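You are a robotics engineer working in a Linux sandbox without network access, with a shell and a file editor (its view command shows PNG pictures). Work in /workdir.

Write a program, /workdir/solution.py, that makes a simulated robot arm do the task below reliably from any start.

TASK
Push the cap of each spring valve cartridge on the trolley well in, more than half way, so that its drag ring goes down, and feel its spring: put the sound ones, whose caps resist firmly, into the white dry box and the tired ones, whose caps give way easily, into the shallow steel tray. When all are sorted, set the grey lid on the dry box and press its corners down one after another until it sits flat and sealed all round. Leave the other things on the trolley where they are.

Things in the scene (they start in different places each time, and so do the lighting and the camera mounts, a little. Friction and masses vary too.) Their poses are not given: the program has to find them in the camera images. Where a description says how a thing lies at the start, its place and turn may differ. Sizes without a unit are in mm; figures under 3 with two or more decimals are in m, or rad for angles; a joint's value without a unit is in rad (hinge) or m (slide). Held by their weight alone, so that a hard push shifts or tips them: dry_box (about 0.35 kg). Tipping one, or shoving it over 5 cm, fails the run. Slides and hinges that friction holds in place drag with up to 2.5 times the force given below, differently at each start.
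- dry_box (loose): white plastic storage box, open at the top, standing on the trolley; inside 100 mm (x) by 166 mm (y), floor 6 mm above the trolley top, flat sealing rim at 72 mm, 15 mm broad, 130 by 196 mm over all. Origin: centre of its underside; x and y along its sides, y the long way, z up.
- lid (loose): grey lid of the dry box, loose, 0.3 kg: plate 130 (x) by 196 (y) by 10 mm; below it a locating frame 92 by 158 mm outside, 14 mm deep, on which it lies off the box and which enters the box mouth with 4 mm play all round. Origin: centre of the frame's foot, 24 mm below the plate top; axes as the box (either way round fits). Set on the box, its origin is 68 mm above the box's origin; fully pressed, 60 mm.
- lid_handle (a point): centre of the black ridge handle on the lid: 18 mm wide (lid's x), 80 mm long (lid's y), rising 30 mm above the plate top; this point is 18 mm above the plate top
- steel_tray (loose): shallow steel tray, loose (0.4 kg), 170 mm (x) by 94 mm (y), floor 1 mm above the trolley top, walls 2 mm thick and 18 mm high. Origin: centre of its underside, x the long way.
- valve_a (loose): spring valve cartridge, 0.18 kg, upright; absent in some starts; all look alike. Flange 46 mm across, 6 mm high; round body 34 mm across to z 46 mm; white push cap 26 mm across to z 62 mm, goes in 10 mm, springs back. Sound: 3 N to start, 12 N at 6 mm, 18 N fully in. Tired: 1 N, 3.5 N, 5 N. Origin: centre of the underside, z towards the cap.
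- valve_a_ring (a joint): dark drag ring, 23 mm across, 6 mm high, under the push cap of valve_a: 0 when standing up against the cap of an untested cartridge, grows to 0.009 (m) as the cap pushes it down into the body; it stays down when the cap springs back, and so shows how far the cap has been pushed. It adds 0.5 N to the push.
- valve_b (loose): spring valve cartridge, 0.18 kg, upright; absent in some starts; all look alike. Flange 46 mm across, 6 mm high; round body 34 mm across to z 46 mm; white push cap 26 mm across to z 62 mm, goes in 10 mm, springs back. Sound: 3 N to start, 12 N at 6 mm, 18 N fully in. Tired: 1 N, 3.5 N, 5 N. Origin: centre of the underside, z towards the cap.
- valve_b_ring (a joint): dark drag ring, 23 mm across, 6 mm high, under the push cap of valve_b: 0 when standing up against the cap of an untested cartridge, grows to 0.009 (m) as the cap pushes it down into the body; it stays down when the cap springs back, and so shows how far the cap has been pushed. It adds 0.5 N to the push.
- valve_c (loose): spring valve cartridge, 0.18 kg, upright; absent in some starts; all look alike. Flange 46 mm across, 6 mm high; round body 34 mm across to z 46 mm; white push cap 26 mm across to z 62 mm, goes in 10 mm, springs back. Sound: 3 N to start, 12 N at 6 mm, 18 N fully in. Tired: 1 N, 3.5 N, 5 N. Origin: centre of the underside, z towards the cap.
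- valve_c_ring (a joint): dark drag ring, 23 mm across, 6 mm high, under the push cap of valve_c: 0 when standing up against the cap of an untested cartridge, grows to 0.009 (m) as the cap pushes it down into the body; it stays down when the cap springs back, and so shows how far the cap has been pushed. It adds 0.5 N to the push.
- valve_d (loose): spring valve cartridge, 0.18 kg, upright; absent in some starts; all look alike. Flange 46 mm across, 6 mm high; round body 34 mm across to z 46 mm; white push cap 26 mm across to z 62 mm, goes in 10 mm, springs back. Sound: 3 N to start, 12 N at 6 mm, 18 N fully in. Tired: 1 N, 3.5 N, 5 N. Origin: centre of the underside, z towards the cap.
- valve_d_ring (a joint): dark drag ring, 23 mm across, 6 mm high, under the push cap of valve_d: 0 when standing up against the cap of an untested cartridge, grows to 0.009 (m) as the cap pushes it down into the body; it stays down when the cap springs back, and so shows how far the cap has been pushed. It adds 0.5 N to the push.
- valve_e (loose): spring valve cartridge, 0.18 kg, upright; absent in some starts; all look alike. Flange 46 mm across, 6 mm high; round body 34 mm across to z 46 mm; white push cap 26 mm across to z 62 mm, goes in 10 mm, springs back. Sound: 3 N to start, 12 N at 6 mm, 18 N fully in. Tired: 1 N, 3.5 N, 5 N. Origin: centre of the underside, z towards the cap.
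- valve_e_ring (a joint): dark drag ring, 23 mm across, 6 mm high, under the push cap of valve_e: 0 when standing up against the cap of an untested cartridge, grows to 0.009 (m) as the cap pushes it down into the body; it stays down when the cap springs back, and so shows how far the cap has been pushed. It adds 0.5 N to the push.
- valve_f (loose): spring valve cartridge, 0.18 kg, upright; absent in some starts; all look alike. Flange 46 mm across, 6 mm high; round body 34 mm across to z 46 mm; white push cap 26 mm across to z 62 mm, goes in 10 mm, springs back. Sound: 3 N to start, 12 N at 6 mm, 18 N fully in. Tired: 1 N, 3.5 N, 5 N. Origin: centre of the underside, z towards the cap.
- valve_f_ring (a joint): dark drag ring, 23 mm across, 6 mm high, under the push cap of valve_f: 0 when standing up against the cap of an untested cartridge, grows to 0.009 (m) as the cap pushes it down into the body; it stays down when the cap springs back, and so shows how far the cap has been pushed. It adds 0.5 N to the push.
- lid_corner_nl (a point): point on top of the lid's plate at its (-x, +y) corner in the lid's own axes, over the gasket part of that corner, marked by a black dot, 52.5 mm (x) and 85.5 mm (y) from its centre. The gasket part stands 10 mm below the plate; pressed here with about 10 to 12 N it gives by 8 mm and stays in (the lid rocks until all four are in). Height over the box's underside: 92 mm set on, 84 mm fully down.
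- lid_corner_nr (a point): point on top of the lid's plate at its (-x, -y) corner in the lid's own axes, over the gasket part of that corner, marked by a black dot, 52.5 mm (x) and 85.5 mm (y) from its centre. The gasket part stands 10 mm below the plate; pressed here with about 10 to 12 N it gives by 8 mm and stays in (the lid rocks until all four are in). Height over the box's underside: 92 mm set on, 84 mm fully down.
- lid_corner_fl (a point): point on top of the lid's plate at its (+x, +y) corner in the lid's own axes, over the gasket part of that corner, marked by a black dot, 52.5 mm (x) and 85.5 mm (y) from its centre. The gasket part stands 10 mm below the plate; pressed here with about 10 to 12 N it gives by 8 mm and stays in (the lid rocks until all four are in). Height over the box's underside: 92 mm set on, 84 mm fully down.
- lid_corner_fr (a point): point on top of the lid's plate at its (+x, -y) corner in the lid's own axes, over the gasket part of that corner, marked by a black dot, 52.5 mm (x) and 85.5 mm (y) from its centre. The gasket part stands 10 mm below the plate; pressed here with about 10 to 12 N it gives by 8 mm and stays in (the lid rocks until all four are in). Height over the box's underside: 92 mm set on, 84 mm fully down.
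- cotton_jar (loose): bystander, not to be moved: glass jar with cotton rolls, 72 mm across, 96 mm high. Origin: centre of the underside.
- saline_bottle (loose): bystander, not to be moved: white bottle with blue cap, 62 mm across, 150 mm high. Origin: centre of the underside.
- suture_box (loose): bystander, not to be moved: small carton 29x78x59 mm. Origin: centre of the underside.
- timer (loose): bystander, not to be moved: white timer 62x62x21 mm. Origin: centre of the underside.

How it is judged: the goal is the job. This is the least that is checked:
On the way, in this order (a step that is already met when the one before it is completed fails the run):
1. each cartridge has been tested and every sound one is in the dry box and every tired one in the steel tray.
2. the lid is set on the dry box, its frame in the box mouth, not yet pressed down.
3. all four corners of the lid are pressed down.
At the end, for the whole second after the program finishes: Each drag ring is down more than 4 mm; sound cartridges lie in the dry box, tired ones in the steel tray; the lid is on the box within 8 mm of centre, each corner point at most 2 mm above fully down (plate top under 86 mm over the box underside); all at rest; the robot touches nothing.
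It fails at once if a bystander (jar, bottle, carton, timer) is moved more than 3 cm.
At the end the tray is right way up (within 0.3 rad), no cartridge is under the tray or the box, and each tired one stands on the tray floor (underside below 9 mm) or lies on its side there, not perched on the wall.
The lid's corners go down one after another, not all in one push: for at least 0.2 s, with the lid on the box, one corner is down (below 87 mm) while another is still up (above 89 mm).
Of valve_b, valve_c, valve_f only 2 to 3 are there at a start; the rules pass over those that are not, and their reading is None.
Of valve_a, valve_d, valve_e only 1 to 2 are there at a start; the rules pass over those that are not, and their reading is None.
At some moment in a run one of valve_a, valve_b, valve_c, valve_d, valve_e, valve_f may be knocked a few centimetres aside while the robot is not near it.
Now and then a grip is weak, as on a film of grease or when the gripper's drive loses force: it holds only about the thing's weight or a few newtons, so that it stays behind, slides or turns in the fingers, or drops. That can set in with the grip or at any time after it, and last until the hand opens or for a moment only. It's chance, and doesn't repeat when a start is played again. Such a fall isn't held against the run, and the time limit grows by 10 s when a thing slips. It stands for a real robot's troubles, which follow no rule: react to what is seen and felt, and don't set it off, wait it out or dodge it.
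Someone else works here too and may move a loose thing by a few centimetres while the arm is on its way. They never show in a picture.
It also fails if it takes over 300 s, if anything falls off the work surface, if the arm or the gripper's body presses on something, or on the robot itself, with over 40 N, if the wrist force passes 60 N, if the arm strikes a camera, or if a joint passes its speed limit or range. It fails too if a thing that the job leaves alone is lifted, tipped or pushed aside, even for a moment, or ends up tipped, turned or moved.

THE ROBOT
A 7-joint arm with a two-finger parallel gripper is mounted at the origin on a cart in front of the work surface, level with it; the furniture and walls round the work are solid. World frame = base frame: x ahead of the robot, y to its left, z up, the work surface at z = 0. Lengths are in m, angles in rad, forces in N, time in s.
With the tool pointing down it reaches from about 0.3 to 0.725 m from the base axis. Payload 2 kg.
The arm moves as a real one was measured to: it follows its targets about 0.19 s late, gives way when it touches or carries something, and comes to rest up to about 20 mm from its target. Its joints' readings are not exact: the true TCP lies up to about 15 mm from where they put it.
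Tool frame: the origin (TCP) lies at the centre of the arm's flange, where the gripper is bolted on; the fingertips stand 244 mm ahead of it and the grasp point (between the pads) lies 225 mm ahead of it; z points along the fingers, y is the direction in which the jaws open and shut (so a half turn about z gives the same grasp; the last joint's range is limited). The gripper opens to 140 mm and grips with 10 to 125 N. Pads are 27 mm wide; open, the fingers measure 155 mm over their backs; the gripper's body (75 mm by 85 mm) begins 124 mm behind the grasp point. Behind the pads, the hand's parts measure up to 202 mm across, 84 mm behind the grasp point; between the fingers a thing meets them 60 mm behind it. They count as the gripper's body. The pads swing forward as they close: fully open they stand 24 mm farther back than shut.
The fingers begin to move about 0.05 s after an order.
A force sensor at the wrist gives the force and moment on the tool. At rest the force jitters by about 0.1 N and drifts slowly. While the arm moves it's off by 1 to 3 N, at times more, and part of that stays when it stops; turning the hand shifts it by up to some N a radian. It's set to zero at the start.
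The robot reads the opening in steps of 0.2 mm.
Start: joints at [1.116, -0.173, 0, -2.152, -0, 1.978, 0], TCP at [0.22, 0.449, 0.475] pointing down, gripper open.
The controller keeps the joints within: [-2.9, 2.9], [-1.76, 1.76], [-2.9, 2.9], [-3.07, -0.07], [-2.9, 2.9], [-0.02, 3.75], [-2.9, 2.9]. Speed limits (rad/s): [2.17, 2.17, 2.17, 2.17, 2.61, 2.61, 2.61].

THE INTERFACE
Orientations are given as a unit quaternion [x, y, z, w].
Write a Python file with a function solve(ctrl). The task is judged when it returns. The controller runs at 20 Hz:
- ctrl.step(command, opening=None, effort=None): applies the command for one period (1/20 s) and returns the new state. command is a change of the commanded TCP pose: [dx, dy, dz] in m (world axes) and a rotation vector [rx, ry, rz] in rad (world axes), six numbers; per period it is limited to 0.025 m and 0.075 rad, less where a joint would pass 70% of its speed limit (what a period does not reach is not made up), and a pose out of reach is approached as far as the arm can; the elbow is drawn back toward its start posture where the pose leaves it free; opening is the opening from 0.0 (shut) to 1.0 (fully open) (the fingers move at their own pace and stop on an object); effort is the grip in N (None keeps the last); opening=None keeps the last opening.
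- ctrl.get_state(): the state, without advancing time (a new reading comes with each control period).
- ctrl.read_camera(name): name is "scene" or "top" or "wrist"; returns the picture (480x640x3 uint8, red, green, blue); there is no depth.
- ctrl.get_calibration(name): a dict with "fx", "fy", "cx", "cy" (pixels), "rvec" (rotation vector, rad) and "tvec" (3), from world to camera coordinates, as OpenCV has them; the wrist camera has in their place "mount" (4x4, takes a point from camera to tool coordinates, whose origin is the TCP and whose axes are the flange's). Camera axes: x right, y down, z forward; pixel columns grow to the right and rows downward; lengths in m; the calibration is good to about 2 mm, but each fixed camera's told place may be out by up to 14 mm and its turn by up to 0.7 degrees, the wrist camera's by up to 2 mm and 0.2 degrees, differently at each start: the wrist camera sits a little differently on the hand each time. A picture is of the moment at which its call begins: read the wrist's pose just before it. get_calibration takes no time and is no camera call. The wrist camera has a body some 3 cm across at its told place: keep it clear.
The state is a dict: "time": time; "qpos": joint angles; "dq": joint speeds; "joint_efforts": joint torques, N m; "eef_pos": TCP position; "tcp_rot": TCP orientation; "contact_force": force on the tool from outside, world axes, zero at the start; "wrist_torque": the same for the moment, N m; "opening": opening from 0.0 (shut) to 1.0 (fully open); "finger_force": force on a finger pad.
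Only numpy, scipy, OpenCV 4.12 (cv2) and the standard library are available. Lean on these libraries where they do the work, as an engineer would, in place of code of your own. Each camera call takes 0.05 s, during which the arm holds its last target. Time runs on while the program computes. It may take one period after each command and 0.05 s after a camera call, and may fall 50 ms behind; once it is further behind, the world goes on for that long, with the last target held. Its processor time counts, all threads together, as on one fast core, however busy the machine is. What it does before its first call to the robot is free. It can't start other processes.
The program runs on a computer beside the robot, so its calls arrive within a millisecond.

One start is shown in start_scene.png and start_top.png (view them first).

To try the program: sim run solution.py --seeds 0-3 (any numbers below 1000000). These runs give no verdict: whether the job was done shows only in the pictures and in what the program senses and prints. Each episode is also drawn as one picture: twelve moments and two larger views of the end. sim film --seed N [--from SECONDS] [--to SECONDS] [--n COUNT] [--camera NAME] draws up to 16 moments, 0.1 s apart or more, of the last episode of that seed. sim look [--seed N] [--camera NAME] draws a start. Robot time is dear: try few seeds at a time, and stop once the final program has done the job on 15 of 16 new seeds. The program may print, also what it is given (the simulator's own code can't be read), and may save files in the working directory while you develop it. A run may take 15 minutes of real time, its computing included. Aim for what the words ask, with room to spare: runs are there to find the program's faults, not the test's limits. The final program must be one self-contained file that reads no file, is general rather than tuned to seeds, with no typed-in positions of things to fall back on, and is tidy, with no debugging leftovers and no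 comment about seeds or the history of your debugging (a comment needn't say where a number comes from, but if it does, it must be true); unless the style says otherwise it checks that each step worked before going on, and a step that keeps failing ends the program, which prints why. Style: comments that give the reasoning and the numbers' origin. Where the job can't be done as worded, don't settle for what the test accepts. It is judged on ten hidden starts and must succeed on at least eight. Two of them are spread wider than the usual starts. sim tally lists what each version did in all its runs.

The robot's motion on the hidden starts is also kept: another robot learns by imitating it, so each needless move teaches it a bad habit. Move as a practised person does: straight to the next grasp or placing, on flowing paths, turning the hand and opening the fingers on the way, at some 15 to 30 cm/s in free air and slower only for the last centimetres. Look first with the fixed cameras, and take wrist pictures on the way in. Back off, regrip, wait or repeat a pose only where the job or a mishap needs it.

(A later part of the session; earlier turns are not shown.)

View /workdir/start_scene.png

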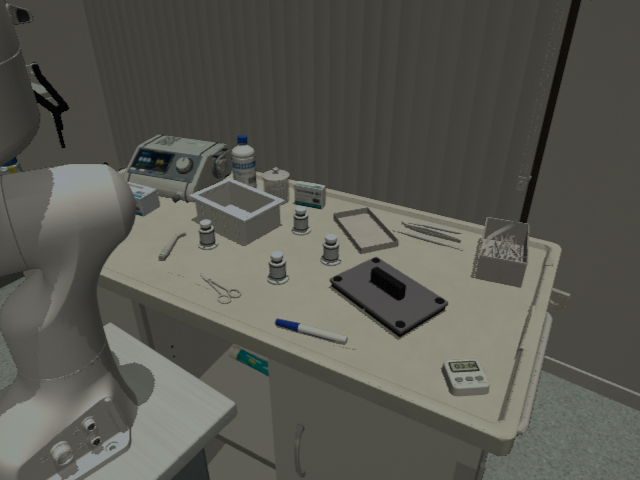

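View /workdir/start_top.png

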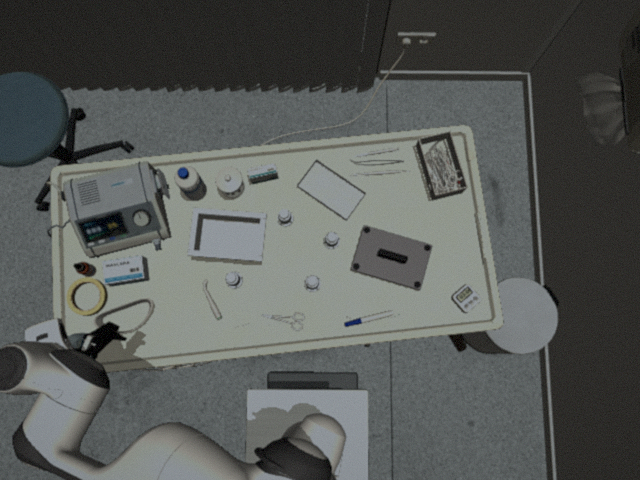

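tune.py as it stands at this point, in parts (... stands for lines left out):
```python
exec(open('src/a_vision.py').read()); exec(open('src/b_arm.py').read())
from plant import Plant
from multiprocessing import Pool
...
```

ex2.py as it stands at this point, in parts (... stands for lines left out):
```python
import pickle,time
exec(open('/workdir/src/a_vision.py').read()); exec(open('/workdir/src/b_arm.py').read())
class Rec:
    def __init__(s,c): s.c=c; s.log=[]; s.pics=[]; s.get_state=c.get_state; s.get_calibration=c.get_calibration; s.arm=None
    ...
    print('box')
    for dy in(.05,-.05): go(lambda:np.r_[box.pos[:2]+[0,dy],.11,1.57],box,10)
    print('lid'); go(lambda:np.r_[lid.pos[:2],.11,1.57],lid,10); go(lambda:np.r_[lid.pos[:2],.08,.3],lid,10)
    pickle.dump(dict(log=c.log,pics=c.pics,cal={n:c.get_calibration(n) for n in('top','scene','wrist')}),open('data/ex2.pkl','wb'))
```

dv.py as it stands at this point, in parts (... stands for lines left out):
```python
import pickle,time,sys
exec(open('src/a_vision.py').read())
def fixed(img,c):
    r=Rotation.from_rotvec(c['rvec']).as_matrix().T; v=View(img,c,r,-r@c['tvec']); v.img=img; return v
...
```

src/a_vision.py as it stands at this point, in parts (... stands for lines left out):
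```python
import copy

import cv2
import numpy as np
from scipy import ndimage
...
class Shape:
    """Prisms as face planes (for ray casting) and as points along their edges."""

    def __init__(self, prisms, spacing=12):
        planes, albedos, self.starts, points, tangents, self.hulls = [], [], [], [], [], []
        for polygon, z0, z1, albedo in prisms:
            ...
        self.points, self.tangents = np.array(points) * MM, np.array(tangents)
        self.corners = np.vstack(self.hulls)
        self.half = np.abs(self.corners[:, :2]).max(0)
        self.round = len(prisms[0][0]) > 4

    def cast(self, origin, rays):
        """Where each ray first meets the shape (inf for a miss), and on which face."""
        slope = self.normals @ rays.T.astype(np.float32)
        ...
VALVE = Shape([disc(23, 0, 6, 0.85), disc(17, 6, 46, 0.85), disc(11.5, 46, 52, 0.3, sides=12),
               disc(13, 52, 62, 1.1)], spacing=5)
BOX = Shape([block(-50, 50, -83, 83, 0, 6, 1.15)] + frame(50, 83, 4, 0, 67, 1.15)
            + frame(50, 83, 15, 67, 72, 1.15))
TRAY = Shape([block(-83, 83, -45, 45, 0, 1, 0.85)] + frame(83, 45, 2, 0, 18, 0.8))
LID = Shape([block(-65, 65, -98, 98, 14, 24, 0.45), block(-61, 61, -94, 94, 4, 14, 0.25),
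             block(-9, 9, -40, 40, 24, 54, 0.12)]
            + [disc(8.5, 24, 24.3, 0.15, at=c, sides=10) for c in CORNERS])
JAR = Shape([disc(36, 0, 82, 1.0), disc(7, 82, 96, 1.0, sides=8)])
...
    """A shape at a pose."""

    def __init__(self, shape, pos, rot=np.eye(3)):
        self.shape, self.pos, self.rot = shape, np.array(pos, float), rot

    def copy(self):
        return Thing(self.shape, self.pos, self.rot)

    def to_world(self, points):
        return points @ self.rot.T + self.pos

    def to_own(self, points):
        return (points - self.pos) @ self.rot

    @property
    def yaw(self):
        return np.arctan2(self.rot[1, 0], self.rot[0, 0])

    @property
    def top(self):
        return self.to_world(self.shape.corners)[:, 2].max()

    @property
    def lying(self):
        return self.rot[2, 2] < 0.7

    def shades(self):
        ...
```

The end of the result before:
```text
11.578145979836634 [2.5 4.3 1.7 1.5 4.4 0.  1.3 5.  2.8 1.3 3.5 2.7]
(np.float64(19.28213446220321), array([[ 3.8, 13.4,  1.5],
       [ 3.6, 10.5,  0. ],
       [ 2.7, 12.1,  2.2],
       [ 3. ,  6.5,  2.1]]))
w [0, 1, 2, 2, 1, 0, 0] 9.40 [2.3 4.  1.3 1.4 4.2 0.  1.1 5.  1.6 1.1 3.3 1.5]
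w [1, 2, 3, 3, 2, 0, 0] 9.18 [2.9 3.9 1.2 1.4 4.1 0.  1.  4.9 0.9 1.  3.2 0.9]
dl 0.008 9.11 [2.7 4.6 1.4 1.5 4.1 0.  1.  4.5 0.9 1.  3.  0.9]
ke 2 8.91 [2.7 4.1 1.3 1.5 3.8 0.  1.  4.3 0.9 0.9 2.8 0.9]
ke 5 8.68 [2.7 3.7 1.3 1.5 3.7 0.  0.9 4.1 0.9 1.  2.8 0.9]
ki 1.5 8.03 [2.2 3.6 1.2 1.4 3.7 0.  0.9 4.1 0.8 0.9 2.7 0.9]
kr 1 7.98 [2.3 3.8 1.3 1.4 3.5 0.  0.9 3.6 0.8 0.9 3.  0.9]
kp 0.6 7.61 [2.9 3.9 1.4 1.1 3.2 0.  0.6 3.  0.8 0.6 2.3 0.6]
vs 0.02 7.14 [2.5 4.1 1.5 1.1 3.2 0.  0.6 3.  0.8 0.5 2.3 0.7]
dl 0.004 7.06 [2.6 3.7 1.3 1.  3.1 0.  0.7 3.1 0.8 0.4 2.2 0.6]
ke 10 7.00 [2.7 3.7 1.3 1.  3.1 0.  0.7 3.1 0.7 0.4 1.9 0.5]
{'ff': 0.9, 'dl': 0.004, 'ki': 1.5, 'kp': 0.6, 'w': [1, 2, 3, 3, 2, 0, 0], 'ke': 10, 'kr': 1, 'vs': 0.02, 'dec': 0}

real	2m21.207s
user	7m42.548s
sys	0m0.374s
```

```bash
cd /workdir; cat > t5.py <<'E'
exec(open('dv.py').read());exec(open('src/b_arm.py').read())
d=pickle.load(open('data/ex2.pkl','rb'))
class C:
    def get_state(s):return s.s
    def read_camera(s,n):return s.im
    def get_calibration(s,n):return d['cal'][n]
c=C();W=[]
for n,s,im in d['pics']:
    if n=='wrist': c.s=s;c.im=im;v=Arm(c).look();v.img=im;W.append(v)
G=[[.6437,.163,.0093]]*6+[[.516,-.003,.0073]]*5+[[.5214,-.1437,.0075]]*5
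base=[disc(23, 0, 6, 0.85), disc(17, 6, 46, 0.85), disc(11.5, 46, 52, 0.3, sides=12),disc(13, 52, 62, 1.1)]
for nm,sh in dict(base=Shape(base,5),b1=Shape(base+[disc(17.3,8,11,.4),disc(17.3,39,42,.4)],5),b2=Shape(base+[disc(17.3,10,13,.4),disc(17.3,37,40,.4)],5),b3=Shape(base+[disc(17.3,9,11,.4),disc(17.3,39,41,.4)],5)).items():
    r=[refine(search(Thing(sh,g),v,.01,.002)[0][1],v,height=.008,reaches=(5,4,3,2,2,2)) for g,v in zip(G,W)][1:]
    print(nm,np.array([a[0].pos[2]-g[2] for a,g in zip(r,G[1:])])*1e3,np.array([a[1] for a in r])*100)
ims=[]
for i in(3,6,9,11):
    v=W[i];t=refine(search(Thing(VALVE,G[i]),v,.01,.002)[0][1],v,reaches=(5,4,3,2,2,2))[0];u=v.project(t.pos+[0,0,.03]).astype(int);im=draw(v,[t],5,1)
    for z in(10,40):
        for p in v.project(t.to_world(np.array([[17*np.cos(a),17*np.sin(a),z] for a in np.arange(0,6.3,.4)])*MM)):cv2.circle(im,tuple(((p+.5)*5).astype(int)),2,(0,255,0),-1)
    ims.append(cv2.getRectSubPix(im,(640,640),(u*5.).tolist())[80:560])
for i in(5,20):
    im=W[i].img.copy();im[W[i].free==0,0]=200;ims.append(im)
save('z',ims,3)
E
python3 t5.py
```

View /workdir/pics/z.png

```text
base [-5.8 -5.1  4.   4.9  2.5  4.3 -4.7  5.   3.5  0.5  1.9  0.6  3.4  3.6  6.9] [67.  51.8 60.9 61.5 55.5 63.2 45.2 61.6 63.9 65.1 46.2 43.  62.4 63.8 68.5]
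b1 [-9.  -8.2 -1.   0.4 -1.6  1.7 -3.4 -0.  -1.4 -0.6 -6.1  3.   0.6  2.1  5.1] [51.8 34.2 37.3 36.6 40.9 40.9 32.4 38.2 40.6 45.7 33.  37.3 39.7 44.9 47.3]
b2 [-5.  -6.3  4.7  3.2  0.8  3.8 -1.7  1.9  0.5  1.2 -1.9  2.9  1.5  3.9  5.8] [61.6 43.2 44.9 39.6 46.2 47.5 31.8 42.4 41.9 44.1 41.1 46.2 45.6 50.3 51.7]
b3 [-8.4 -7.4  0.3 -0.6 -0.9  2.  -2.   0.8 -0.2  0.2 -4.7  3.   1.8  3.1  5.1] [52.4 37.8 38.5 41.4 39.4 39.2 40.5 38.8 42.  43.2 35.4 40.  42.2 45.  46.7]
```

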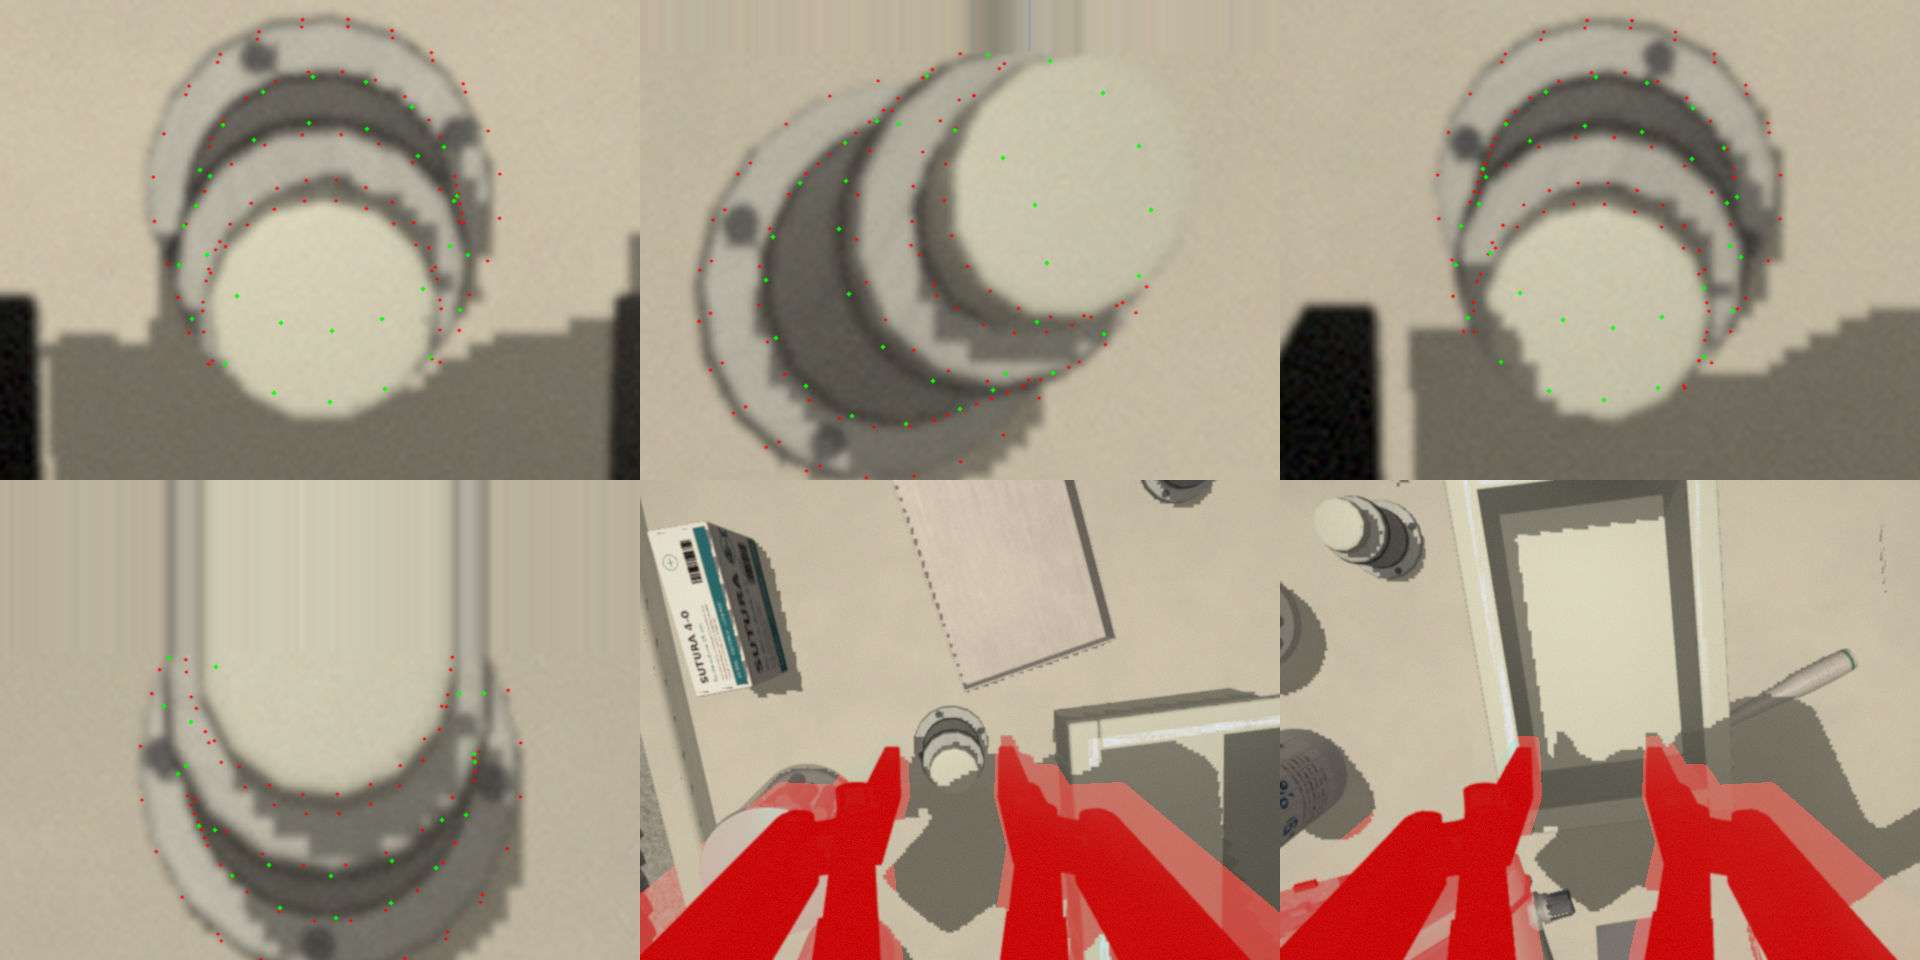

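```bash
cd /workdir; python3 - <<'E'
s=open('src/a_vision.py').read()
def rep(a,b):
    global s
    assert a in s,a
    s=s.replace(a,b)
rep("def __init__(self, prisms, spacing=12):","def __init__(self, prisms, spacing=12, wall=None):")
rep("        self.round = len(prisms[0][0]) > 4\n","        self.round = len(prisms[0][0]) > 4\n        self.wall = wall and wall * MM  # of a container, as seen from above\n")
rep("67, 72, 1.15))","67, 72, 1.15), wall=15)")
rep("0, 18, 0.8))","0, 18, 0.8), wall=2)")
rep('''        self.shape, self.pos, self.rot = shape, np.array(pos, float), rot

    def copy(self):
        return Thing(self.shape, self.pos, self.rot)
''','''        self.shape, self.pos, self.rot = shape, np.array(pos, float), rot
        self.contents = []
        self.seen = -np.inf  # when the wrist camera last saw it

    def copy(self):
        return Thing(self.shape, self.pos, self.rot)

    def relative_to(self, other):
        return Thing(self.shape, other.to_own(self.pos), other.rot.T @ self.rot)

    def carried_by(self, other):
        return Thing(self.shape, other.to_world(self.pos), other.rot @ self.rot)

    def move_to(self, pose):
        for thing in self.contents:
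            thing.move_to(thing.relative_to(self).carried_by(pose))
        self.pos, self.rot = pose.pos, pose.rot
''')
rep('''    @property
    def lying(self):''','''    @property
    def bottom(self):
        return self.to_world(self.shape.corners)[:, 2].min()

    @property
    def lying(self):''')
rep("block(-9, 9, -40, 40, 24, 54, 0.12)]","block(-46, 46, -79, 79, 0, 4, 0.45), block(-9, 9, -40, 40, 24, 54, 0.12)]")
open('src/a_vision.py','w').write(s)

s=open('src/b_arm.py').read()
rep("P=dict(ff=.9,dl=.002,ki=2.5,kp=.3,w=[0,1,2,3,2,1,0],ke=0,kr=2.5,vs=.1,dec=0)\n","")
a=s.index("class Arm");b=s.index("    def towards")
s=s[:a]+'''class Arm:
    """Leads the point between the fingertips along a reference (x, y, z, yaw), tool down."""

    def __init__(self, ctrl):
        self.ctrl = ctrl
        self.wrist = ctrl.get_calibration('wrist')
        self.read(ctrl.get_state())
        self.sent_pos, self.sent_rot, self.sent_time = self.flange, self.rot, self.time
        self.ref, self.velocity = np.r_[self.tip, self.yaw], np.zeros(4)
        self.refs, self.forces = [self.ref] * 7, [self.force] * 9
        self.trim, self.sliding, self.stray = np.zeros(6), np.zeros(7), 0.0
        self.opening = STROKE
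        self.load = 0.0         # weight in the hand
        self.rest_force = None  # while feeling for something: the force read in free air

    def read(self, state):
        self.time, self.flange, self.joints = state['time'], np.array(state['eef_pos']), state['qpos']
        self.rot = Rotation.from_quat(state['tcp_rot']).as_matrix()
        self.tip = self.flange + FINGERS * self.rot[:, 2]
        bearing = np.arctan2(self.flange[1], self.flange[0])
        self.yaw = bearing + wrap(np.arctan2(self.rot[1, 0], self.rot[0, 0]) - bearing)
        self.force = np.array(state['contact_force'])
        self.gap, self.squeeze = state['opening'] * STROKE, state['finger_force']

    def start_feeling(self):
        """The sensor's offset changes with every move, so zero it afresh for each contact."""
        self.rest_force = np.median(self.forces, 0)

    @property
    def felt(self):
        return np.zeros(3) if self.rest_force is None else self.force - self.rest_force

    def tick(self, law=lambda: np.zeros(4)):
        """One control period. `law` gives the velocity wanted of the reference."""
        self.read(self.ctrl.get_state())
        missed = min(6, round((self.time - self.sent_time) / PERIOD))
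        self.refs = (self.refs + [self.ref] * missed)[-7:]
        # A period lost to a picture is made up for, so that the arm does not falter.
        for _ in range(1 + min(missed, 1)):
            change = law() - self.velocity
            limit = 1.3 * ACCELERATION * PERIOD
            change[[0, 1, 3]] *= min(1, limit / (way_length(change) + 1e-9))
            change[2] = np.clip(change[2], -limit, limit)
            self.velocity = self.velocity + change
            self.ref = self.ref + self.velocity * PERIOD
        lead = self.lead()
        rot = Rotation.from_rotvec(lead[3:]).as_matrix() @ rot_z(self.ref[3]) @ DOWN
        shift = self.ref[:3] + [0, 0, FINGERS] + lead[:3] - self.sent_pos
        turn = Rotation.from_matrix(rot @ self.sent_rot.T).as_rotvec()
        # Stay under the controller's limits per period: what it cuts off would be lost.
        scale = 1 / max(1, np.linalg.norm(shift) / 0.022, np.linalg.norm(turn) / 0.068)
        self.sent_pos = self.sent_pos + scale * shift
        self.sent_rot = Rotation.from_rotvec(scale * turn).as_matrix() @ self.sent_rot
        self.read(self.ctrl.step(scale * np.r_[shift, turn], self.opening / STROKE, GRIP_FORCE))
        self.sent_time = self.time
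        self.refs, self.forces = self.refs[1:] + [self.ref], self.forces[1:] + [self.force]

    def lead(self):
        """How far the flange's target must lead the reference for the soft arm to follow it:
        what friction and load will take is sent ahead, and the rest is fed back."""
        # The arm follows about 0.19 s late, so it is compared with references of that age.
        due = np.average(self.refs, 0, [1, 2, 3, 3, 2, 0, 0])
        self.stray = np.linalg.norm(due[:2] - self.tip[:2])
        error = np.r_[due[:3] + [0, 0, FINGERS] - self.flange,
                      Rotation.from_matrix(rot_z(due[3]) @ DOWN @ self.rot.T).as_rotvec()]
        pressing = max(self.felt[2], 0)
        if self.rest_force is not None:
            error[2] = 0
        if pressing > 3:
            # The fingertips now stick where they are: give way sideways, lest the thing tip over.
            error[:2] = 0
            self.trim[:2] += 0.004 * PERIOD * self.felt[:2]
        # At speed the error is mostly one of timing, and is not worth remembering.
        calm = 1 / (1 + np.linalg.norm(self.refs[-1][:3] - self.refs[0][:3]) / 0.009)
        self.trim = np.clip(self.trim + 1.5 * calm * PERIOD * error, -TRIM_LIMIT, TRIM_LIMIT)
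        J = jacobian(self.joints)
        inverse = np.linalg.pinv(J)
        rates = inverse @ (np.r_[self.velocity[:3], 0, 0, self.velocity[3]] + 6 * calm * error)
        rates -= 0.8 * self.joints[2] * (np.eye(7) - inverse @ J)[2]  # the elbow's drift home
        self.sliding = np.clip(self.sliding + rates * PERIOD / 0.004, -1, 1)
        give = J @ np.linalg.inv(J.T @ TOOL_STIFFNESS @ J + JOINT_STIFFNESS)
        sag = give @ J[2]  # per newton of upward force
        return (self.trim + 0.6 * error + give @ (0.9 * JOINT_FRICTION * self.sliding)
                + sag * (self.load - pressing * np.array([1, 1, 0, 1, 1, 1])))

'''+s[b:]
rep("distance = max(np.linalg.norm(gap[:2]), abs(gap[3]) * SPEED / TURN_RATE) + 1e-9","distance = way_length(gap) + 1e-9")
rep("def braking_speed(",'''def way_length(move):
    """Length of a sideways move, or of its turn at the same pace if that takes longer."""
    return max(np.linalg.norm(move[:2]), abs(move[3]) * SPEED / TURN_RATE)


def braking_speed(''')
rep("0.27, 1.1, 0.8\n","0.27, 1.1, 0.8\nGRIP_FORCE = 50\nTRIM_LIMIT = np.repeat([0.02, 0.08], 3)\n")
s=s.replace("self.mount['mount']","self.wrist['mount']").replace("self.mount,","self.wrist,")
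open('src/b_arm.py','w').write(s)
E
cat > src/c_job.py <<'E'


# ------------------------------------------------------------------ the job
VALVE_OPENING = 0.052   # 9 mm of room on either side of the 34 mm body
RELEASE_OPENING = 0.046
LID_OPENING = 0.044     # 13 mm on either side of the handle
GRIP_HEIGHT = 0.024     # fingertips above a cartridge's foot: over timer, tray wall and lid plate
MARGIN = 0.012          # headroom when passing over things
TRIES = 5


class Mishap(Exception):
    """Something went otherwise than planned, but may be put right."""


def hand_outline(opening):
    """Points round the hand as x, y in tool axes and height over the fingertips: pads,
    knuckles, links and their pivots, as they show in the pictures."""
    y = opening / 2 / MM
    return MM * np.array([(sx * x, sy * y, z) for sx in (-1, 0, 1) for sy in (-1, 1) for x, y, z in
                          [(14, y, 0), (14, y + 8, 0), (14, y + 17, 41), (15, y + 38, 62), (20, 65, 100)]])


def usable_yaws(yaws, place):
    """Those of the yaws that keep the last joint (+-2.9) well inside its range at a place."""
    yaws = np.asarray(yaws)
    return yaws[np.abs(yaws - np.arctan2(place[1], place[0])) < 2.55]


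def nearest_yaw(axis, preferred, place):
    """Of the yaws that lay the tool's x along an axis, the usable one nearest the preferred."""
    yaws = usable_yaws(wrap(axis, np.pi) + np.pi * np.arange(-1, 3), place)
    return yaws[np.argmin(np.abs(yaws - preferred))]


def bottomed(heights, forces):
    """Whether the force has just risen by 5 N within 0.7 mm. A sound spring needs 3 mm for that."""
    return forces[-1] > 10 and np.any((forces < forces[-1] - 5) & (heights < heights[-1] + 0.7 * MM))


class Job:
    """All poses are kept in the frame that the joint readings give. It is up to 15 mm off the
    true one, but a thing seen by the wrist camera from close by is right relative to the hand."""

    def __init__(self, ctrl):
        self.ctrl, self.arm = ctrl, Arm(ctrl)
        self.cameras = {}
        for name in ('top', 'scene'):
            told = ctrl.get_calibration(name)
            rot = Rotation.from_rotvec(told['rvec']).as_matrix().T
            self.cameras[name] = (told, rot, -rot @ told['tvec'])
        self.level, self.level_doubt = 0.0, 0.010  # height of the trolley top, until it has been felt
        self.registered = False
        self.held = None       # what is in the hand, relative to it
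        self.box_marks = None  # the box as wrist and scene camera saw it at one time
        self.survey()

    def run(self):
        for _ in range(TRIES):
            while self.waiting:
                self.sort(min(self.waiting, key=lambda v: np.linalg.norm(v.pos - self.arm.tip)))
            if self.put_lid_on():
                break
        else:
            raise Failure('the lid could not be set on the box')
        self.seal()

    # ---- looking

    def picture(self, name):
        return View(self.ctrl.read_camera(name), *self.cameras[name])

    def things(self):
        return [self.box, self.tray, self.lid] + self.bystanders + self.valves()

    def valves(self):
        return self.waiting + self.box.contents + self.tray.contents

    def survey(self):
        """Find everything with the fixed cameras."""
        top, scene = self.picture('top'), self.picture('scene')

        def best(name, found):
            if not found or found[0][0] < 0.7:
                raise Failure(f'the {name} is not to be seen')
            return found[0][1:]

        # The two told calibrations may disagree by 6 cm; lid and box tie them together.
        self.lid, lid_aside = best('lid', find_large(LID, (top, scene), [], 0.06))
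        box_aside, self.box = best('box', find_large(BOX, (scene, top), [lid_aside], 0.06))
        pairs = [(self.lid, lid_aside), (self.box, box_aside)]
        align(scene, pairs)
        self.cameras['scene'] = (self.cameras['scene'][0], scene.rot, scene.pos)
        tinted = top.tinted(), scene.tinted()
        self.tray, _ = best('tray', find_large(TRAY, tinted, [self.lid, self.box], 0.012, both=True))
        known = [self.lid, self.box, self.tray]
        found = find_valves(top, scene, known)
        if len(found) < 3:
            raise Failure('fewer than three cartridges are to be seen')
        # There are three at least, and under one light they all match about equally well.
        self.least_match = max(0.48, 0.78 * found[2][0])
        self.waiting = [valve for match, valve in found[:5] if match > self.least_match]
        # Whatever looks like a bystander is given room; a false one costs nothing.
        self.bystanders = [thing for shape, views in ((BOTTLE, tinted), (JAR, (top, scene)), (CARTON, (top, scene)))
                           for match, thing, _ in find_large(shape, views, known + self.waiting, 0.009)
                           if match > 0.9]
        # With its x along the box the hand has room in there, so it keeps to that yaw where it can.
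        self.work_yaw = nearest_yaw(self.box.yaw + np.pi / 2, self.arm.yaw, self.box.pos)

    def register(self, view):
        """Find the one shift that brings all things in a wrist picture to where it shows them.
        The fixed cameras may be out by 3 cm, enough to take one cartridge for its neighbour."""
        steps = np.arange(-18, 19) * 0.003
        shifts = np.stack(np.meshgrid(steps, steps), -1).reshape(-1, 2)
        total = sum(ndimage.maximum_filter(match_map(thing, view, shifts, 0.004).reshape(len(steps), -1), 3)
                    for thing in [self.box, self.tray, self.lid] + self.waiting
                    if np.linalg.norm(thing.pos[:2] - view.pos[:2]) < 0.3)
        shift = np.r_[shifts[ndimage.uniform_filter(total, 3).argmax()], 0]
        for thing in self.things():
            thing.pos = thing.pos + shift
        self.cameras = {name: (told, rot, pos + shift) for name, (told, rot, pos) in self.cameras.items()}
        self.registered = True

    def wrist_view(self):
        hand, view = self.arm.look()
        if self.held:
            view.hide(self.held.carried_by(hand).to_world(self.held.shape.corners))
        return view

    def track(self, thing, view):
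        """Update a thing from a wrist picture, also if it has been moved by up to 6 cm."""
        others = [t for t in [self.box, self.lid] + self.valves() if t is not thing]
        if not self.registered:
            if outline(thing, view)[3].mean() < 0.8:
                return
            self.register(view)
        if thing.shape is TRAY:
            view = view.tinted()
        upright_valve = thing.shape is VALVE and not thing.lying
        start = thing.copy()
        if upright_valve:
            # It is too small to tell its distance well; the height that was felt is better.
            start.pos[2] = self.floor(thing.pos)
            turns, pitch, freedom = (0,), 0.003, dict(height=self.level_doubt)
        else:
            turns, pitch, freedom = np.arange(-6, 7) * 0.05, 0.005, dict(height=0.008, tilt=0.005)
        guesses = [guess for _, guess in search(start, view, 0.06, pitch, turns, 2)
                   if all(np.linalg.norm(guess.pos - t.pos) > 0.03 for t in others if t.shape is thing.shape)]
        if not guesses or np.linalg.norm(guesses[0].pos - start.pos) > 0.006:
            guesses.append(start)
        best = 0
        for guess in guesses:
            fit, match, share = refine(guess, view, others, reaches=(6, 4, 3, 2, 2, 2), **freedom)
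            # To be believed to have moved, a thing must show more clearly.
            moved = np.linalg.norm(fit.pos[:2] - start.pos[:2]) > 0.02
            if share > (0.5 if moved else 0.35) and match - 0.08 * moved > max(best, 0.33):
                best, found = match - 0.08 * moved, fit
        if best:
            thing.move_to(found)
            thing.seen = self.arm.time

    def watch(self, thing):
        """Keeps an eye on a thing on the way to it, once it is near enough to be in the picture."""
        def look():
            if np.linalg.norm(thing.pos[:2] - self.arm.tip[:2]) < 0.2:
                self.track(thing, self.wrist_view())
        return look

    def floor(self, place):
        """Height of what a cartridge at a place stands on."""
        for thing, height in ((self.box, 0.006), (self.tray, 0.001), (self.lid, 0.024)):
            if thing.distance(place) < 0:
                return thing.pos[2] + height
        return self.level

    # ---- planning

    def room(self, spots, height, yaw, outline_points, skip):
        """For fingertips at each of the spots, the least gap between the outline and any thing."""
        points = spots[:, None, :2] + (outline_points[:, :2] * [1, -1]) @ rot_z(yaw)[:2, :2].T
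        least = np.full(len(spots), 1.0)
        for thing in self.things():
            low = height + outline_points[:, 2] < thing.top + 0.003
            if thing is not skip and low.any() and thing.distance(spots).min() < 0.08:
                gaps = thing.distance(points[:, low])
                if thing.shape.wall:
                    gaps = np.maximum(gaps, -gaps - thing.shape.wall)
                least = np.minimum(least, gaps.min(1))
        return least

    def grip_yaw(self, valve):
        """The yaw nearest the usual one at which the fingers have room beside a cartridge."""
        if valve.lying:
            return nearest_yaw(np.arctan2(valve.rot[1, 2], valve.rot[0, 2]), self.work_yaw, valve.pos)
        yaws = usable_yaws(self.work_yaw + np.arange(-12, 13) * np.pi / 24, valve.pos)
        rooms = np.array([self.room(valve.pos[None], valve.pos[2] + GRIP_HEIGHT, yaw,
                                    hand_outline(VALVE_OPENING), valve)[0] for yaw in yaws])
        return yaws[np.argmax(np.minimum(rooms, 0.016) - 0.002 * np.abs(yaws - self.work_yaw))]

    def choose_slot(self, container):
        """Where to set the held cartridge down, in the container's axes, and the hand's yaw
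        relative to it. The ends are filled first, which leaves the middle for a third."""
        in_box = container is self.box
        along, side = (g.ravel() for g in np.meshgrid(np.arange(-60, 61, 2) * MM, np.arange(-24, 25, 6) * MM))
        slots = np.c_[side, along, 0 * side + 0.006] if in_box else np.c_[along, side, 0 * side + 0.001]
        spots = container.to_world(slots)
        liking = 0.03 * np.abs(along) - 0.08 * np.abs(side) - 0.002 * np.linalg.norm(spots - self.arm.tip, axis=1)
        body = self.held.to_world(VALVE.corners)
        body = cv2.convexHull((body[:, :2] - self.held_foot()[:2]).astype(np.float32))[:, 0]
        points = np.vstack([hand_outline(RELEASE_OPENING), np.c_[body, np.full(len(body), -self.hang())]])
        usual = self.work_yaw if in_box else self.arm.yaw
        best = (-np.inf,)
        for yaw in usable_yaws(usual + np.array([0, 1, -1, 2, -2, 3, -3]) * np.pi / 6, container.pos):
            rooms = self.room(spots, spots[0, 2] + self.hang(), yaw, points, None)
            merits = np.minimum(rooms, 0.008 if in_box else 0.016) + liking - 0.006 * abs(yaw - usual)
            i = merits.argmax()
            if merits[i] > best[0]:
                best = merits[i], rooms[i], slots[i], yaw - container.yaw
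            if rooms[i] > 0.005 and in_box or rooms[i] > 0.012:
                break
        if best[1] < -0.002:
            raise Failure('there is no room left for the cartridge')
        return best[2:]

    def held_foot(self):
        """The point of the held thing, in tool axes, that is to come down on its place."""
        lying = abs(self.held.rot[2, 2]) < 0.7
        if lying:
            return np.r_[self.held.to_world(np.array([0, 0, 0.031]))[:2], FINGERS + self.hang()]
        return self.held.pos

    def hang(self):
        """How far the held thing reaches below the fingertips (tool z points down)."""
        return self.held.top - FINGERS if self.held else 0.0

    def placing(self, place, yaw):
        """The reference that brings the held thing's foot to a place."""
        return np.r_[place - rot_z(yaw) @ DOWN @ (self.held_foot() - [0, 0, FINGERS]), yaw]

    def safe_heights(self, path):
        """For each point of a path, the fingertip height at which hand and load pass clear."""
        # (reach from the tool's axis, height over the fingertips) of the fingers and the links.
        profile = [(self.arm.gap / 2 + 0.02, 0), (self.arm.gap / 2 + 0.052, 0.055)]
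        if self.held:
            # The extra 10 mm is for a thing that has slid down in the fingers.
            profile.append((np.linalg.norm(self.held.shape.half) + 0.01, -self.hang() - 0.01))
        heights = np.full(len(path), self.level + self.hang())
        for thing in self.things():
            if not (self.held and thing.shape is LID is self.held.shape):
                distances, top = thing.distance(path), thing.top
                for reach, height in profile:
                    heights = np.maximum(heights, np.where(distances < reach, top - height, -1))
        return heights + MARGIN + (self.level_doubt - 0.003)

    # ---- moving

    def tick(self, law=lambda: np.zeros(4)):
        self.arm.tick(law)
        if self.arm.time > 295:
            raise Failure('the time is up')
        if self.held and self.arm.opening == 0 and self.arm.gap < self.held_width - 0.005:
            raise Mishap('it slipped from the fingers')

    def travel(self, goal, look=lambda: None, safe_heights=None):
        """Go in one arc over whatever is in the way to above `goal()`, which `look` may
        correct meanwhile. Returns lined up and still moving, so that a descent can flow on."""
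        arm, safe_heights = self.arm, safe_heights or self.safe_heights
        start_height, since_look, patience = arm.ref[2], 2, 30
        while True:
            target = goal()
            way = np.linalg.norm(target[:2] - arm.ref[:2])
            shares = np.linspace(0, 1, int(way / 0.008) + 2)
            heights = safe_heights(arm.ref[:2] + shares[:, None] * (target - arm.ref)[:2])
            clear = max(heights.max(), target[2])
            # Sideways only as far as the present height is safe (give or take half the margin).
            blocked = heights > arm.ref[2] + MARGIN / 2
            free = way * shares[max(blocked.argmax() - 1, 0)] if blocked.any() else 1.0

            def law():
                rise = min(max(0.02, start_height - clear), 0.35 * way_length(target - arm.ref))
                return arm.towards(np.r_[target[:2], clear + rise, target[3]], braking_speed(free, SPEED))

            if way_length(target - arm.ref) < 0.002 and arm.ref[2] > clear - MARGIN / 2:
                patience -= 1
                if arm.stray < 0.003 or patience == 0:
                    return
            self.tick(law)
            since_look += 1
            if since_look >= 4:
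                since_look = 0
                look()

    def move(self, goal, within=0.002):
        while np.abs(goal - self.arm.ref)[:3].max() > within:
            self.tick(lambda: self.arm.towards(goal))

    def pause(self, seconds):
        goal = self.arm.ref.copy()
        for _ in range(round(seconds / PERIOD)):
            self.tick(lambda: self.arm.towards(goal))

    def lower(self, goal, overrun=0.0, look=lambda: None):
        """Go down to `goal()`, or if contact is expected, creep up to `overrun` further.
        Returns whether the hand met something; it then stays there without pressing."""
        arm = self.arm
        rest, ticks, arrived = np.median(arm.forces, 0)[2], 0, 0
        while arrived < 4:
            target = goal()
            above = arm.ref[2] - target[2]
            creeping = overrun and arm.tip[2] - target[2] < 0.012
            # Braking and the sensor's error while moving read up to 4 N, hence two thresholds.
            if arm.force[2] - rest > (3.5 if creeping else 7):
                arm.ref, arm.velocity = np.r_[arm.ref[:2], arm.tip[2], arm.ref[3]], np.zeros(4)
                arm.refs = [arm.ref] * len(arm.refs)
                return True
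            speed = max(0.035, braking_speed(max(above - 0.006, 0), 0.16)) if overrun else 0.16
            self.tick(lambda: arm.towards(target - [0, 0, overrun, 0], vertical=speed))
            arrived += above + overrun < 0.003
            ticks += 1
            if ticks == 2:
                look()
        return False

    def push(self, spot, limit, done):
        """Press straight down on a spot with shut fingers until `done(heights, forces)` or the
        force limit, and ease off again. Returns the fingertip heights and the forces."""
        arm = self.arm
        arm.opening = 0
        arm.start_feeling()
        trace = np.array([[arm.tip[2], 0]])
        while trace[-1, 1] < limit and not done(*trace.T) and arm.tip[2] > spot[2] - 0.025:
            # The arm is a spring of about 0.5 N/mm, so 80 mm/s builds up 40 N/s. It lags
            # 0.19 s, so the last newtons before the limit are taken more slowly.
            speed = 0.06 if trace[-1, 1] < 2.5 else np.clip(0.006 * (limit - trace[-1, 1]), 0.04, 0.08)
            if arm.gap > 0.012 and arm.ref[2] < spot[2] + 0.004:
                speed = 0  # the fingers must be shut before they arrive
            self.tick(lambda: arm.towards(np.r_[spot[:2], -1, spot[3]], vertical=speed))
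            trace = np.vstack([trace, [arm.tip[2], arm.felt[2]]])
        arm.velocity = np.zeros(4)
        return trace.T

    def ease_off(self, height):
        """Take the force off and lift the fingertips to a height."""
        arm = self.arm
        goal = np.r_[arm.ref[:2], height, arm.ref[3]]
        while arm.ref[2] < height - 0.004 or arm.felt[2] > 6:
            self.tick(lambda: arm.towards(goal))
            if arm.ref[2] > height - 0.0002:
                break
        arm.rest_force = None

    def grip(self, thing, widths, weight):
        """Close the fingers on a thing, and check by their gap that they have it."""
        arm = self.arm
        arm.opening, gaps = 0, [1, arm.gap]
        goal = arm.ref.copy()
        while len(gaps) < 5 or abs(gaps[-1] - gaps[-2]) > 0.5 * MM:
            self.tick(lambda: arm.towards(goal))
            gaps.append(arm.gap)
        if not widths[0] < arm.gap < widths[1]:
            raise Mishap(f'the fingers closed to {arm.gap / MM:.0f} mm')
        self.held, self.held_width, arm.load = thing.relative_to(arm.hand()), arm.gap, weight

    def release(self, opening):
        self.arm.opening, self.arm.load, self.held = opening, 0.0, None
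        goal = self.arm.ref.copy()
        for _ in range(12):
            self.tick(lambda: self.arm.towards(goal))
            if self.arm.gap > min(opening - 0.003, 0.05):
                break

    # ---- cartridges

    def sort(self, valve):
        """Test a cartridge and put it where it belongs, putting mishaps right on the way."""
        container = None
        for _ in range(TRIES):
            try:
                yaw = self.approach(valve)
                container = container or self.test(valve, yaw)
                self.pick(valve, yaw)
                self.place(valve, container)
                return
            except Mishap as mishap:
                print(f'{self.arm.time:.1f} s: cartridge: {mishap}')
                if not self.find_again(valve):
                    if container:
                        raise Failure('a tested cartridge is lost')
                    return
                if container and self.belongs(valve, container):
                    self.waiting.remove(valve)
                    container.contents.append(valve)
                    return
                if valve.lying and not container:
                    raise Failure('an untested cartridge has fallen over')
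        raise Failure('a cartridge could not be sorted')

    def approach(self, valve):
        """Come over a cartridge, seeing it between the fingers. Returns the hand's yaw."""
        arm, watch = self.arm, self.watch(valve)
        arm.opening = VALVE_OPENING
        planned = valve.copy(), self.grip_yaw(valve)

        def look():
            nonlocal planned
            watch()
            if np.linalg.norm(valve.pos - planned[0].pos) > 0.015 or valve.lying:
                planned = valve.copy(), self.grip_yaw(valve)

        self.travel(lambda: np.r_[self.grip_point(valve), planned[1]], look)
        if arm.time - valve.seen > 0.6:
            raise Mishap('it is not where it was')
        return planned[1]

    @staticmethod
    def grip_point(valve):
        """Where the fingertips go to hold a cartridge by its body."""
        if valve.lying:
            return np.r_[valve.to_world(np.array([0, 0, 0.027]))[:2], valve.bottom + 0.008]
        return valve.to_world(np.array([0, 0, 0.035])) + [0, 0, GRIP_HEIGHT - 0.035]

    def test(self, valve, yaw):
        """Push the cap right in, and return the container that its spring calls for."""
        cap = valve.to_world(np.array([0, 0, 0.062]))
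        # A sound cap is fully in at 18 N, plus 1.3 N at most for the ring.
        heights, forces = self.push(np.r_[cap, yaw], 24, bottomed)
        # Depths are counted from the hard stop, which is far easier to feel than first touch.
        left = heights - heights.min()
        self.ease_off(heights.min() + 0.015)
        if forces[-1] < 10 or not -0.010 < cap[2] - heights.min() - 0.010 < 0.012:
            raise Mishap('its cap was not felt where it should be')
        # 4 to 7 mm in, a sound spring gives 9 to 14 N and a tired one 3 to 4.5 N.
        order = np.argsort(left)
        force = np.interp(np.array([3, 4, 5, 6]) * MM, left[order], forces[order]).mean()
        self.level_felt(valve, heights.min() - 0.052)
        print(f'{self.arm.time:.1f} s: {force:.1f} N half way in: {"sound" if force > 7.5 else "tired"}')
        return self.box if force > 7.5 else self.tray

    def level_felt(self, valve, level):
        for thing in self.things():
            if thing.seen < 0:
                thing.pos = np.r_[thing.pos[:2], level]
        valve.pos = np.r_[valve.pos[:2], level]
        self.level, self.level_doubt = level, 0.003

    def pick(self, valve, yaw):
        arm = self.arm
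        arm.opening, goal = VALVE_OPENING, arm.ref.copy()
        # The descent sets in 0.19 s late; by then the fingers are clear of the cap.
        while arm.gap < 0.008:
            self.tick(lambda: arm.towards(goal))
        if self.lower(lambda: np.r_[self.grip_point(valve), yaw]):
            raise Mishap('the fingers came down on something')
        self.grip(valve, (0.030, 0.039), 1.8)
        self.waiting.remove(valve)

    def place(self, valve, container):
        arm = self.arm
        slot, turn = self.choose_slot(container)
        yaw = container.yaw + turn

        def goal():
            return self.placing(container.to_world(slot), yaw + wrap(container.yaw + turn - yaw))

        self.travel(goal, self.watch(container))
        if arm.time - container.seen > 2:
            raise Failure('the box or the tray is not where it was')
        touched = self.lower(goal, overrun=0.012)
        early = arm.tip[2] - goal()[2]
        valve.move_to(self.held.carried_by(arm.hand()))
        self.release(RELEASE_OPENING)
        # On a neighbour's flange it would stand 6 mm high, on the tray's wall 17 mm.
        if not touched or early > 0.005:
            raise Mishap(f'it came to rest {early / MM:.0f} mm above the floor')
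        container.contents.append(valve)
        if container is self.box:
            self.mark_box()

    def belongs(self, valve, container):
        """Whether a cartridge lies or stands on a container's floor, and not in the lid's way."""
        if container.distance(valve.to_world(VALVE.corners)).max() > 0.004 - container.shape.wall:
            return False
        if container is self.box and not valve.lying:
            # The lid's frame reaches 8 mm lower than the cap, along the walls.
            return np.all(np.abs(container.to_own(valve.pos)[:2]) < [0.024, 0.057])
        return valve.bottom < self.floor(valve.pos) + 0.008

    def find_again(self, valve):
        raise Failure('todo')

    # ---- lid

    def scene_box(self, guess, span):
        """The box as the scene camera sees it now, or None."""
        hand, view = self.arm.hand(), self.picture('scene')
        view.hide(hand.to_world(hand_outline(self.arm.gap) * [1, 1, -1] + [0, 0, FINGERS]))
        if self.held:
            view.hide(self.held.carried_by(hand).to_world(LID.corners))
        start = search(guess, view, span, 0.004, np.arange(-6, 7) * 0.05)[0][1]
        fits = [refine(g, view, self.tray.contents + self.waiting, reaches=(3, 2, 1.5, 1.5)) for g in (guess, start)]
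        fit, match, share = max(fits, key=lambda f: f[1])
        return fit if match > 0.33 and share > 0.4 else None

    def mark_box(self):
        """Note how the scene camera sees the box just after the wrist camera has. The lid will
        hide the box from the wrist; a change in the scene picture then tells if it was moved."""
        seen = self.scene_box(Thing(BOX, [*self.box.pos[:2], 0], rot_z(self.box.yaw)), 0.03)
        self.box_marks = seen and (self.box.copy(), seen)

    def check_box(self):
        if self.box_marks and self.box.distance(self.arm.tip) < 0.25:
            by_wrist, by_scene = self.box_marks
            now = self.scene_box(by_scene, 0.06)
            if now:
                turn = rot_z(now.yaw - by_scene.yaw)
                moved = np.abs(now.to_world(BOX.corners) - by_scene.to_world(BOX.corners)).max() > 0.004
                self.box.move_to(Thing(BOX, by_wrist.pos + now.pos - by_scene.pos, turn @ by_wrist.rot)
                                 if moved else by_wrist)

    def check_held_lid(self):
        """Measure the lid in the hand, with the same camera that measured the box."""
        hand, view = self.arm.look()
        fit, match, _ = refine(self.held.carried_by(hand), view, height=0.003, tilt=0.02, reaches=(8, 6, 4, 3, 2, 2))
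        if match > 0.35:
            self.held = fit.relative_to(hand)

    def put_lid_on(self):
        arm, lid = self.arm, self.lid
        arm.opening = LID_OPENING
        yaw = nearest_yaw(lid.yaw + np.pi / 2, self.work_yaw, lid.pos)

        def handle():
            # Fingertips 6 mm above the plate.
            return np.r_[lid.to_world(np.array([0, 0, 0.030])), yaw + wrap(lid.yaw + np.pi / 2 - yaw, np.pi)]

        self.travel(handle, self.watch(lid))
        if arm.time - lid.seen > 0.6:
            raise Mishap('it is not where it was')
        if self.lower(handle):
            raise Mishap('the fingers came down on something')
        self.grip(lid, (0.014, 0.023), 2.9)

        def seat():
            askew = Thing(LID, lid.pos, DOWN @ self.held.rot).yaw
            return self.placing(self.box.to_world(np.array([0, 0, 0.068])),
                                self.work_yaw + wrap(self.box.yaw - askew - self.work_yaw, np.pi))

        checks = itertools.cycle([self.check_held_lid, self.check_box])
        self.travel(seat, lambda: next(checks)())
        touched = self.lower(seat, overrun=0.010)
        lid.move_to(self.held.carried_by(arm.hand()))
        self.release(LID_OPENING)
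        return True

    def seal(self):
        arm, lid = self.arm, self.lid
        spots = np.c_[np.sign(CORNERS) * [51, 82], np.full(4, 24)] * MM
        first = np.argmin(lid.to_world(spots)[:, 0] - 0.1 * lid.to_world(spots)[:, 1])
        for n, spot in enumerate(np.roll(spots, -first, 0)):
            plate = self.box.pos[2] + 0.092

            def safe_heights(path):
                own = np.abs(lid.to_own(np.c_[path, np.full(len(path), plate)])[:, :2])
                handle = np.all(own < [0.009 + arm.gap / 2 + 0.016, 0.062], 1)
                return plate + np.where(handle, 0.030 + MARGIN, 0.018)

            def look():
                if n == 0 and arm.gap > 0.03:
                    self.track(lid, self.wrist_view())
                    if arm.tip[2] > plate + 0.03:
                        arm.opening = 0

            self.travel(lambda: np.r_[lid.to_world(spot), arm.ref[3]], look, safe_heights)

            def done(heights, forces):
                loaded = heights[forces > 6]
                return len(loaded) and loaded[0] - heights[-1] > 0.004 and bottomed(heights, forces)

            heights, forces = self.push(np.r_[lid.to_world(spot), arm.ref[3]], 45, done)
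            self.ease_off(plate + 0.016)
        self.move(arm.ref + [0, 0, 0.05, 0])
        self.pause(0.3)


def solve(ctrl):
    try:
        Job(ctrl).run()
    except Failure as failure:
        print(f'Stopped: {failure}')
E
python3 - <<'E'
s=open('/workdir/src/b_arm.py').read()
s=s.replace('"""A wrist picture, with the fingers masked out."""','"""The hand\'s pose and a wrist picture of the same moment, the fingers masked out."""').replace("        return view\n","        return self.hand(), view\n")
open('/workdir/src/b_arm.py','w').write(s)
s=open('/workdir/src/a_vision.py').read()
s=s.replace("import copy\n","import copy\nimport itertools\n")
open('/workdir/src/a_vision.py','w').write(s)
E
cat > src/z_dev.py <<'E'


import pickle, time, traceback, hashlib
np.set_printoptions(precision=1,suppress=True,linewidth=200)
NOTES=[]
class Rec:
    def __init__(s,c): s.c=c; s.log=[]; s.pics=[]; s.get_state=c.get_state; s.get_calibration=c.get_calibration; s.job=None
    def step(s,*a):
        a=HOOK(s,a)
        r=s.c.step(*a); arm=s.job.arm; s.log.append(dict(r,ref=arm.ref.copy(),trim=arm.trim.copy(),cmd=a)); return r
    def read_camera(s,n):
        st=s.c.get_state(); im=s.c.read_camera(n); s.pics.append((n,st,im)); return im
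HOOK=lambda s,a:a
NAMES={VALVE:'valve',BOX:'box',TRAY:'tray',LID:'lid',JAR:'jar',BOTTLE:'bottle',CARTON:'carton'}
def note(*a): NOTES.append('%.2f '%REC.c.get_state()['time']+' '.join(str(x) for x in a))
_refine=refine
def refine(thing,view,*a,**k):
    r=_refine(thing,view,*a,**k)
    if REC.log:
        note('   fit',NAMES[thing.shape],'pic',len(REC.pics)-1,REC.pics[-1][0],r[0].pos*1e3,'yaw %.3f'%r[0].yaw,r[0].rot[:2,2]*1e3,'m %.2f sh %.2f'%r[1:],'tip',REC.job.arm.tip*1e3)
        FITS.append((len(REC.pics)-1,NAMES[thing.shape],r[0].pos,r[0].rot,r[1],r[2],view.rot,view.pos))
    return r
FITS=[]
def wrapm(n):
    f=getattr(Job,n)
    def g(self,*a,**k):
        if n in('approach','pick','place','put_lid_on','seal','find_again'): note(n)
        r=f(self,*a,**k)
        if n=='push': note('push',a[0]*1e3,' '.join('%.1f/%.1f'%(z*1e3,f) for z,f in r.T),'lat',self.arm.felt)
        if n in('lower','travel'): note(n,r,'err',(np.r_[self.arm.tip,self.arm.yaw]-a[0]())*1e3)
        if n=='grip': note('grip gap %.1f'%(self.arm.gap*1e3),self.held.pos*1e3)
        if n in('choose_slot','grip_yaw'): note(n,r if n=='grip_yaw' else (r[0]*1e3,r[1]))
        if n=='survey': note('survey',*[(NAMES[t.shape],(t.pos[:2]*1e3).round().tolist()) for t in self.things()])
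        return r
    setattr(Job,n,g)
for n in 'approach pick place put_lid_on seal push lower travel grip choose_slot grip_yaw survey find_again'.split(): wrapm(n)
def solve(ctrl):
    global REC
    REC=c=Rec(ctrl); job=c.job=Job.__new__(Job)
    try:
        job.__init__(c); job.run()
    except Exception as e:
        print('STOP',traceback.format_exc()[-700:] if not isinstance(e,Failure) else e)
    tag=hashlib.md5(ctrl.get_calibration('top')['tvec'].tobytes()).hexdigest()[:5]; print('tag',tag)
    for n in('top','scene','wrist'): c.read_camera(n)
    open(f'/workdir/data/n_{tag}.txt','w').write('\n'.join(NOTES)+'\n')
    pickle.dump(dict(log=c.log,pics=c.pics,fits=FITS,cal={n:c.get_calibration(n) for n in('top','scene','wrist')}),open(f'/workdir/data/r_{tag}.pkl','wb'))
E
cat > mk.sh <<'E'
cd /workdir; cat src/a_vision.py src/b_arm.py src/c_job.py > solution.py; cat solution.py src/z_dev.py $1 > dev.py
E
sh mk.sh; sim run dev.py --seeds 1; cat data/n_*.txt | cut -c1-420
```

```text
seed 1: ran (2.53 s, 0.98 s of it while the program computed)
  peaks (forces smoothed over 0.04 s; joint_speed as a share of its limit): {'wrist_N': 0.03, 'joint_speed': 0.0}
  printed:
    STOP  956, in sort
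        yaw = self.approach(valve)
      File "/workdir/dev.py", line 1194, in g
        r=f(self,*a,**k)
      File "/workdir/dev.py", line 979, in approach
        planned = valve.copy(), self.grip_yaw(valve)
                                ~~~~~~~~~~~~~^^^^^^^
      File "/workdir/dev.py", line 1194, in g
        r=f(self,*a,**k)
      File "/workdir/dev.py", line 774, in grip_yaw
        hand_outline(VALVE_OPENING), valve)[0] for yaw in yaws])
        ~~~~~~~~~~~~^^^^^^^^^^^^^^^
      File "/workdir/dev.py", line 598, in hand_outline
        [(14, y, 0), (14, y + 8, 0), (14, y + 17, 41), (15, y + 38, 62), (20, 65, 100)]])
              ^
    UnboundLocalError: cannot access local variable 'y' where it is not associated with a value
    
    tag e10ce
1 run
1.08 survey ('box', [489.0, 247.0]) ('tray', [598.0, 62.0]) ('lid', [521.0, -236.0]) ('bottle', [694.0, 339.0]) ('jar', [711.0, 236.0]) ('jar', [710.0, 348.0]) ('carton', [675.0, -357.0]) ('carton', [736.0, 111.0]) ('valve', [501.0, -116.0]) ('valve', [493.0, 22.0]) ('valve', [619.0, 187.0])
1.08 approach
```

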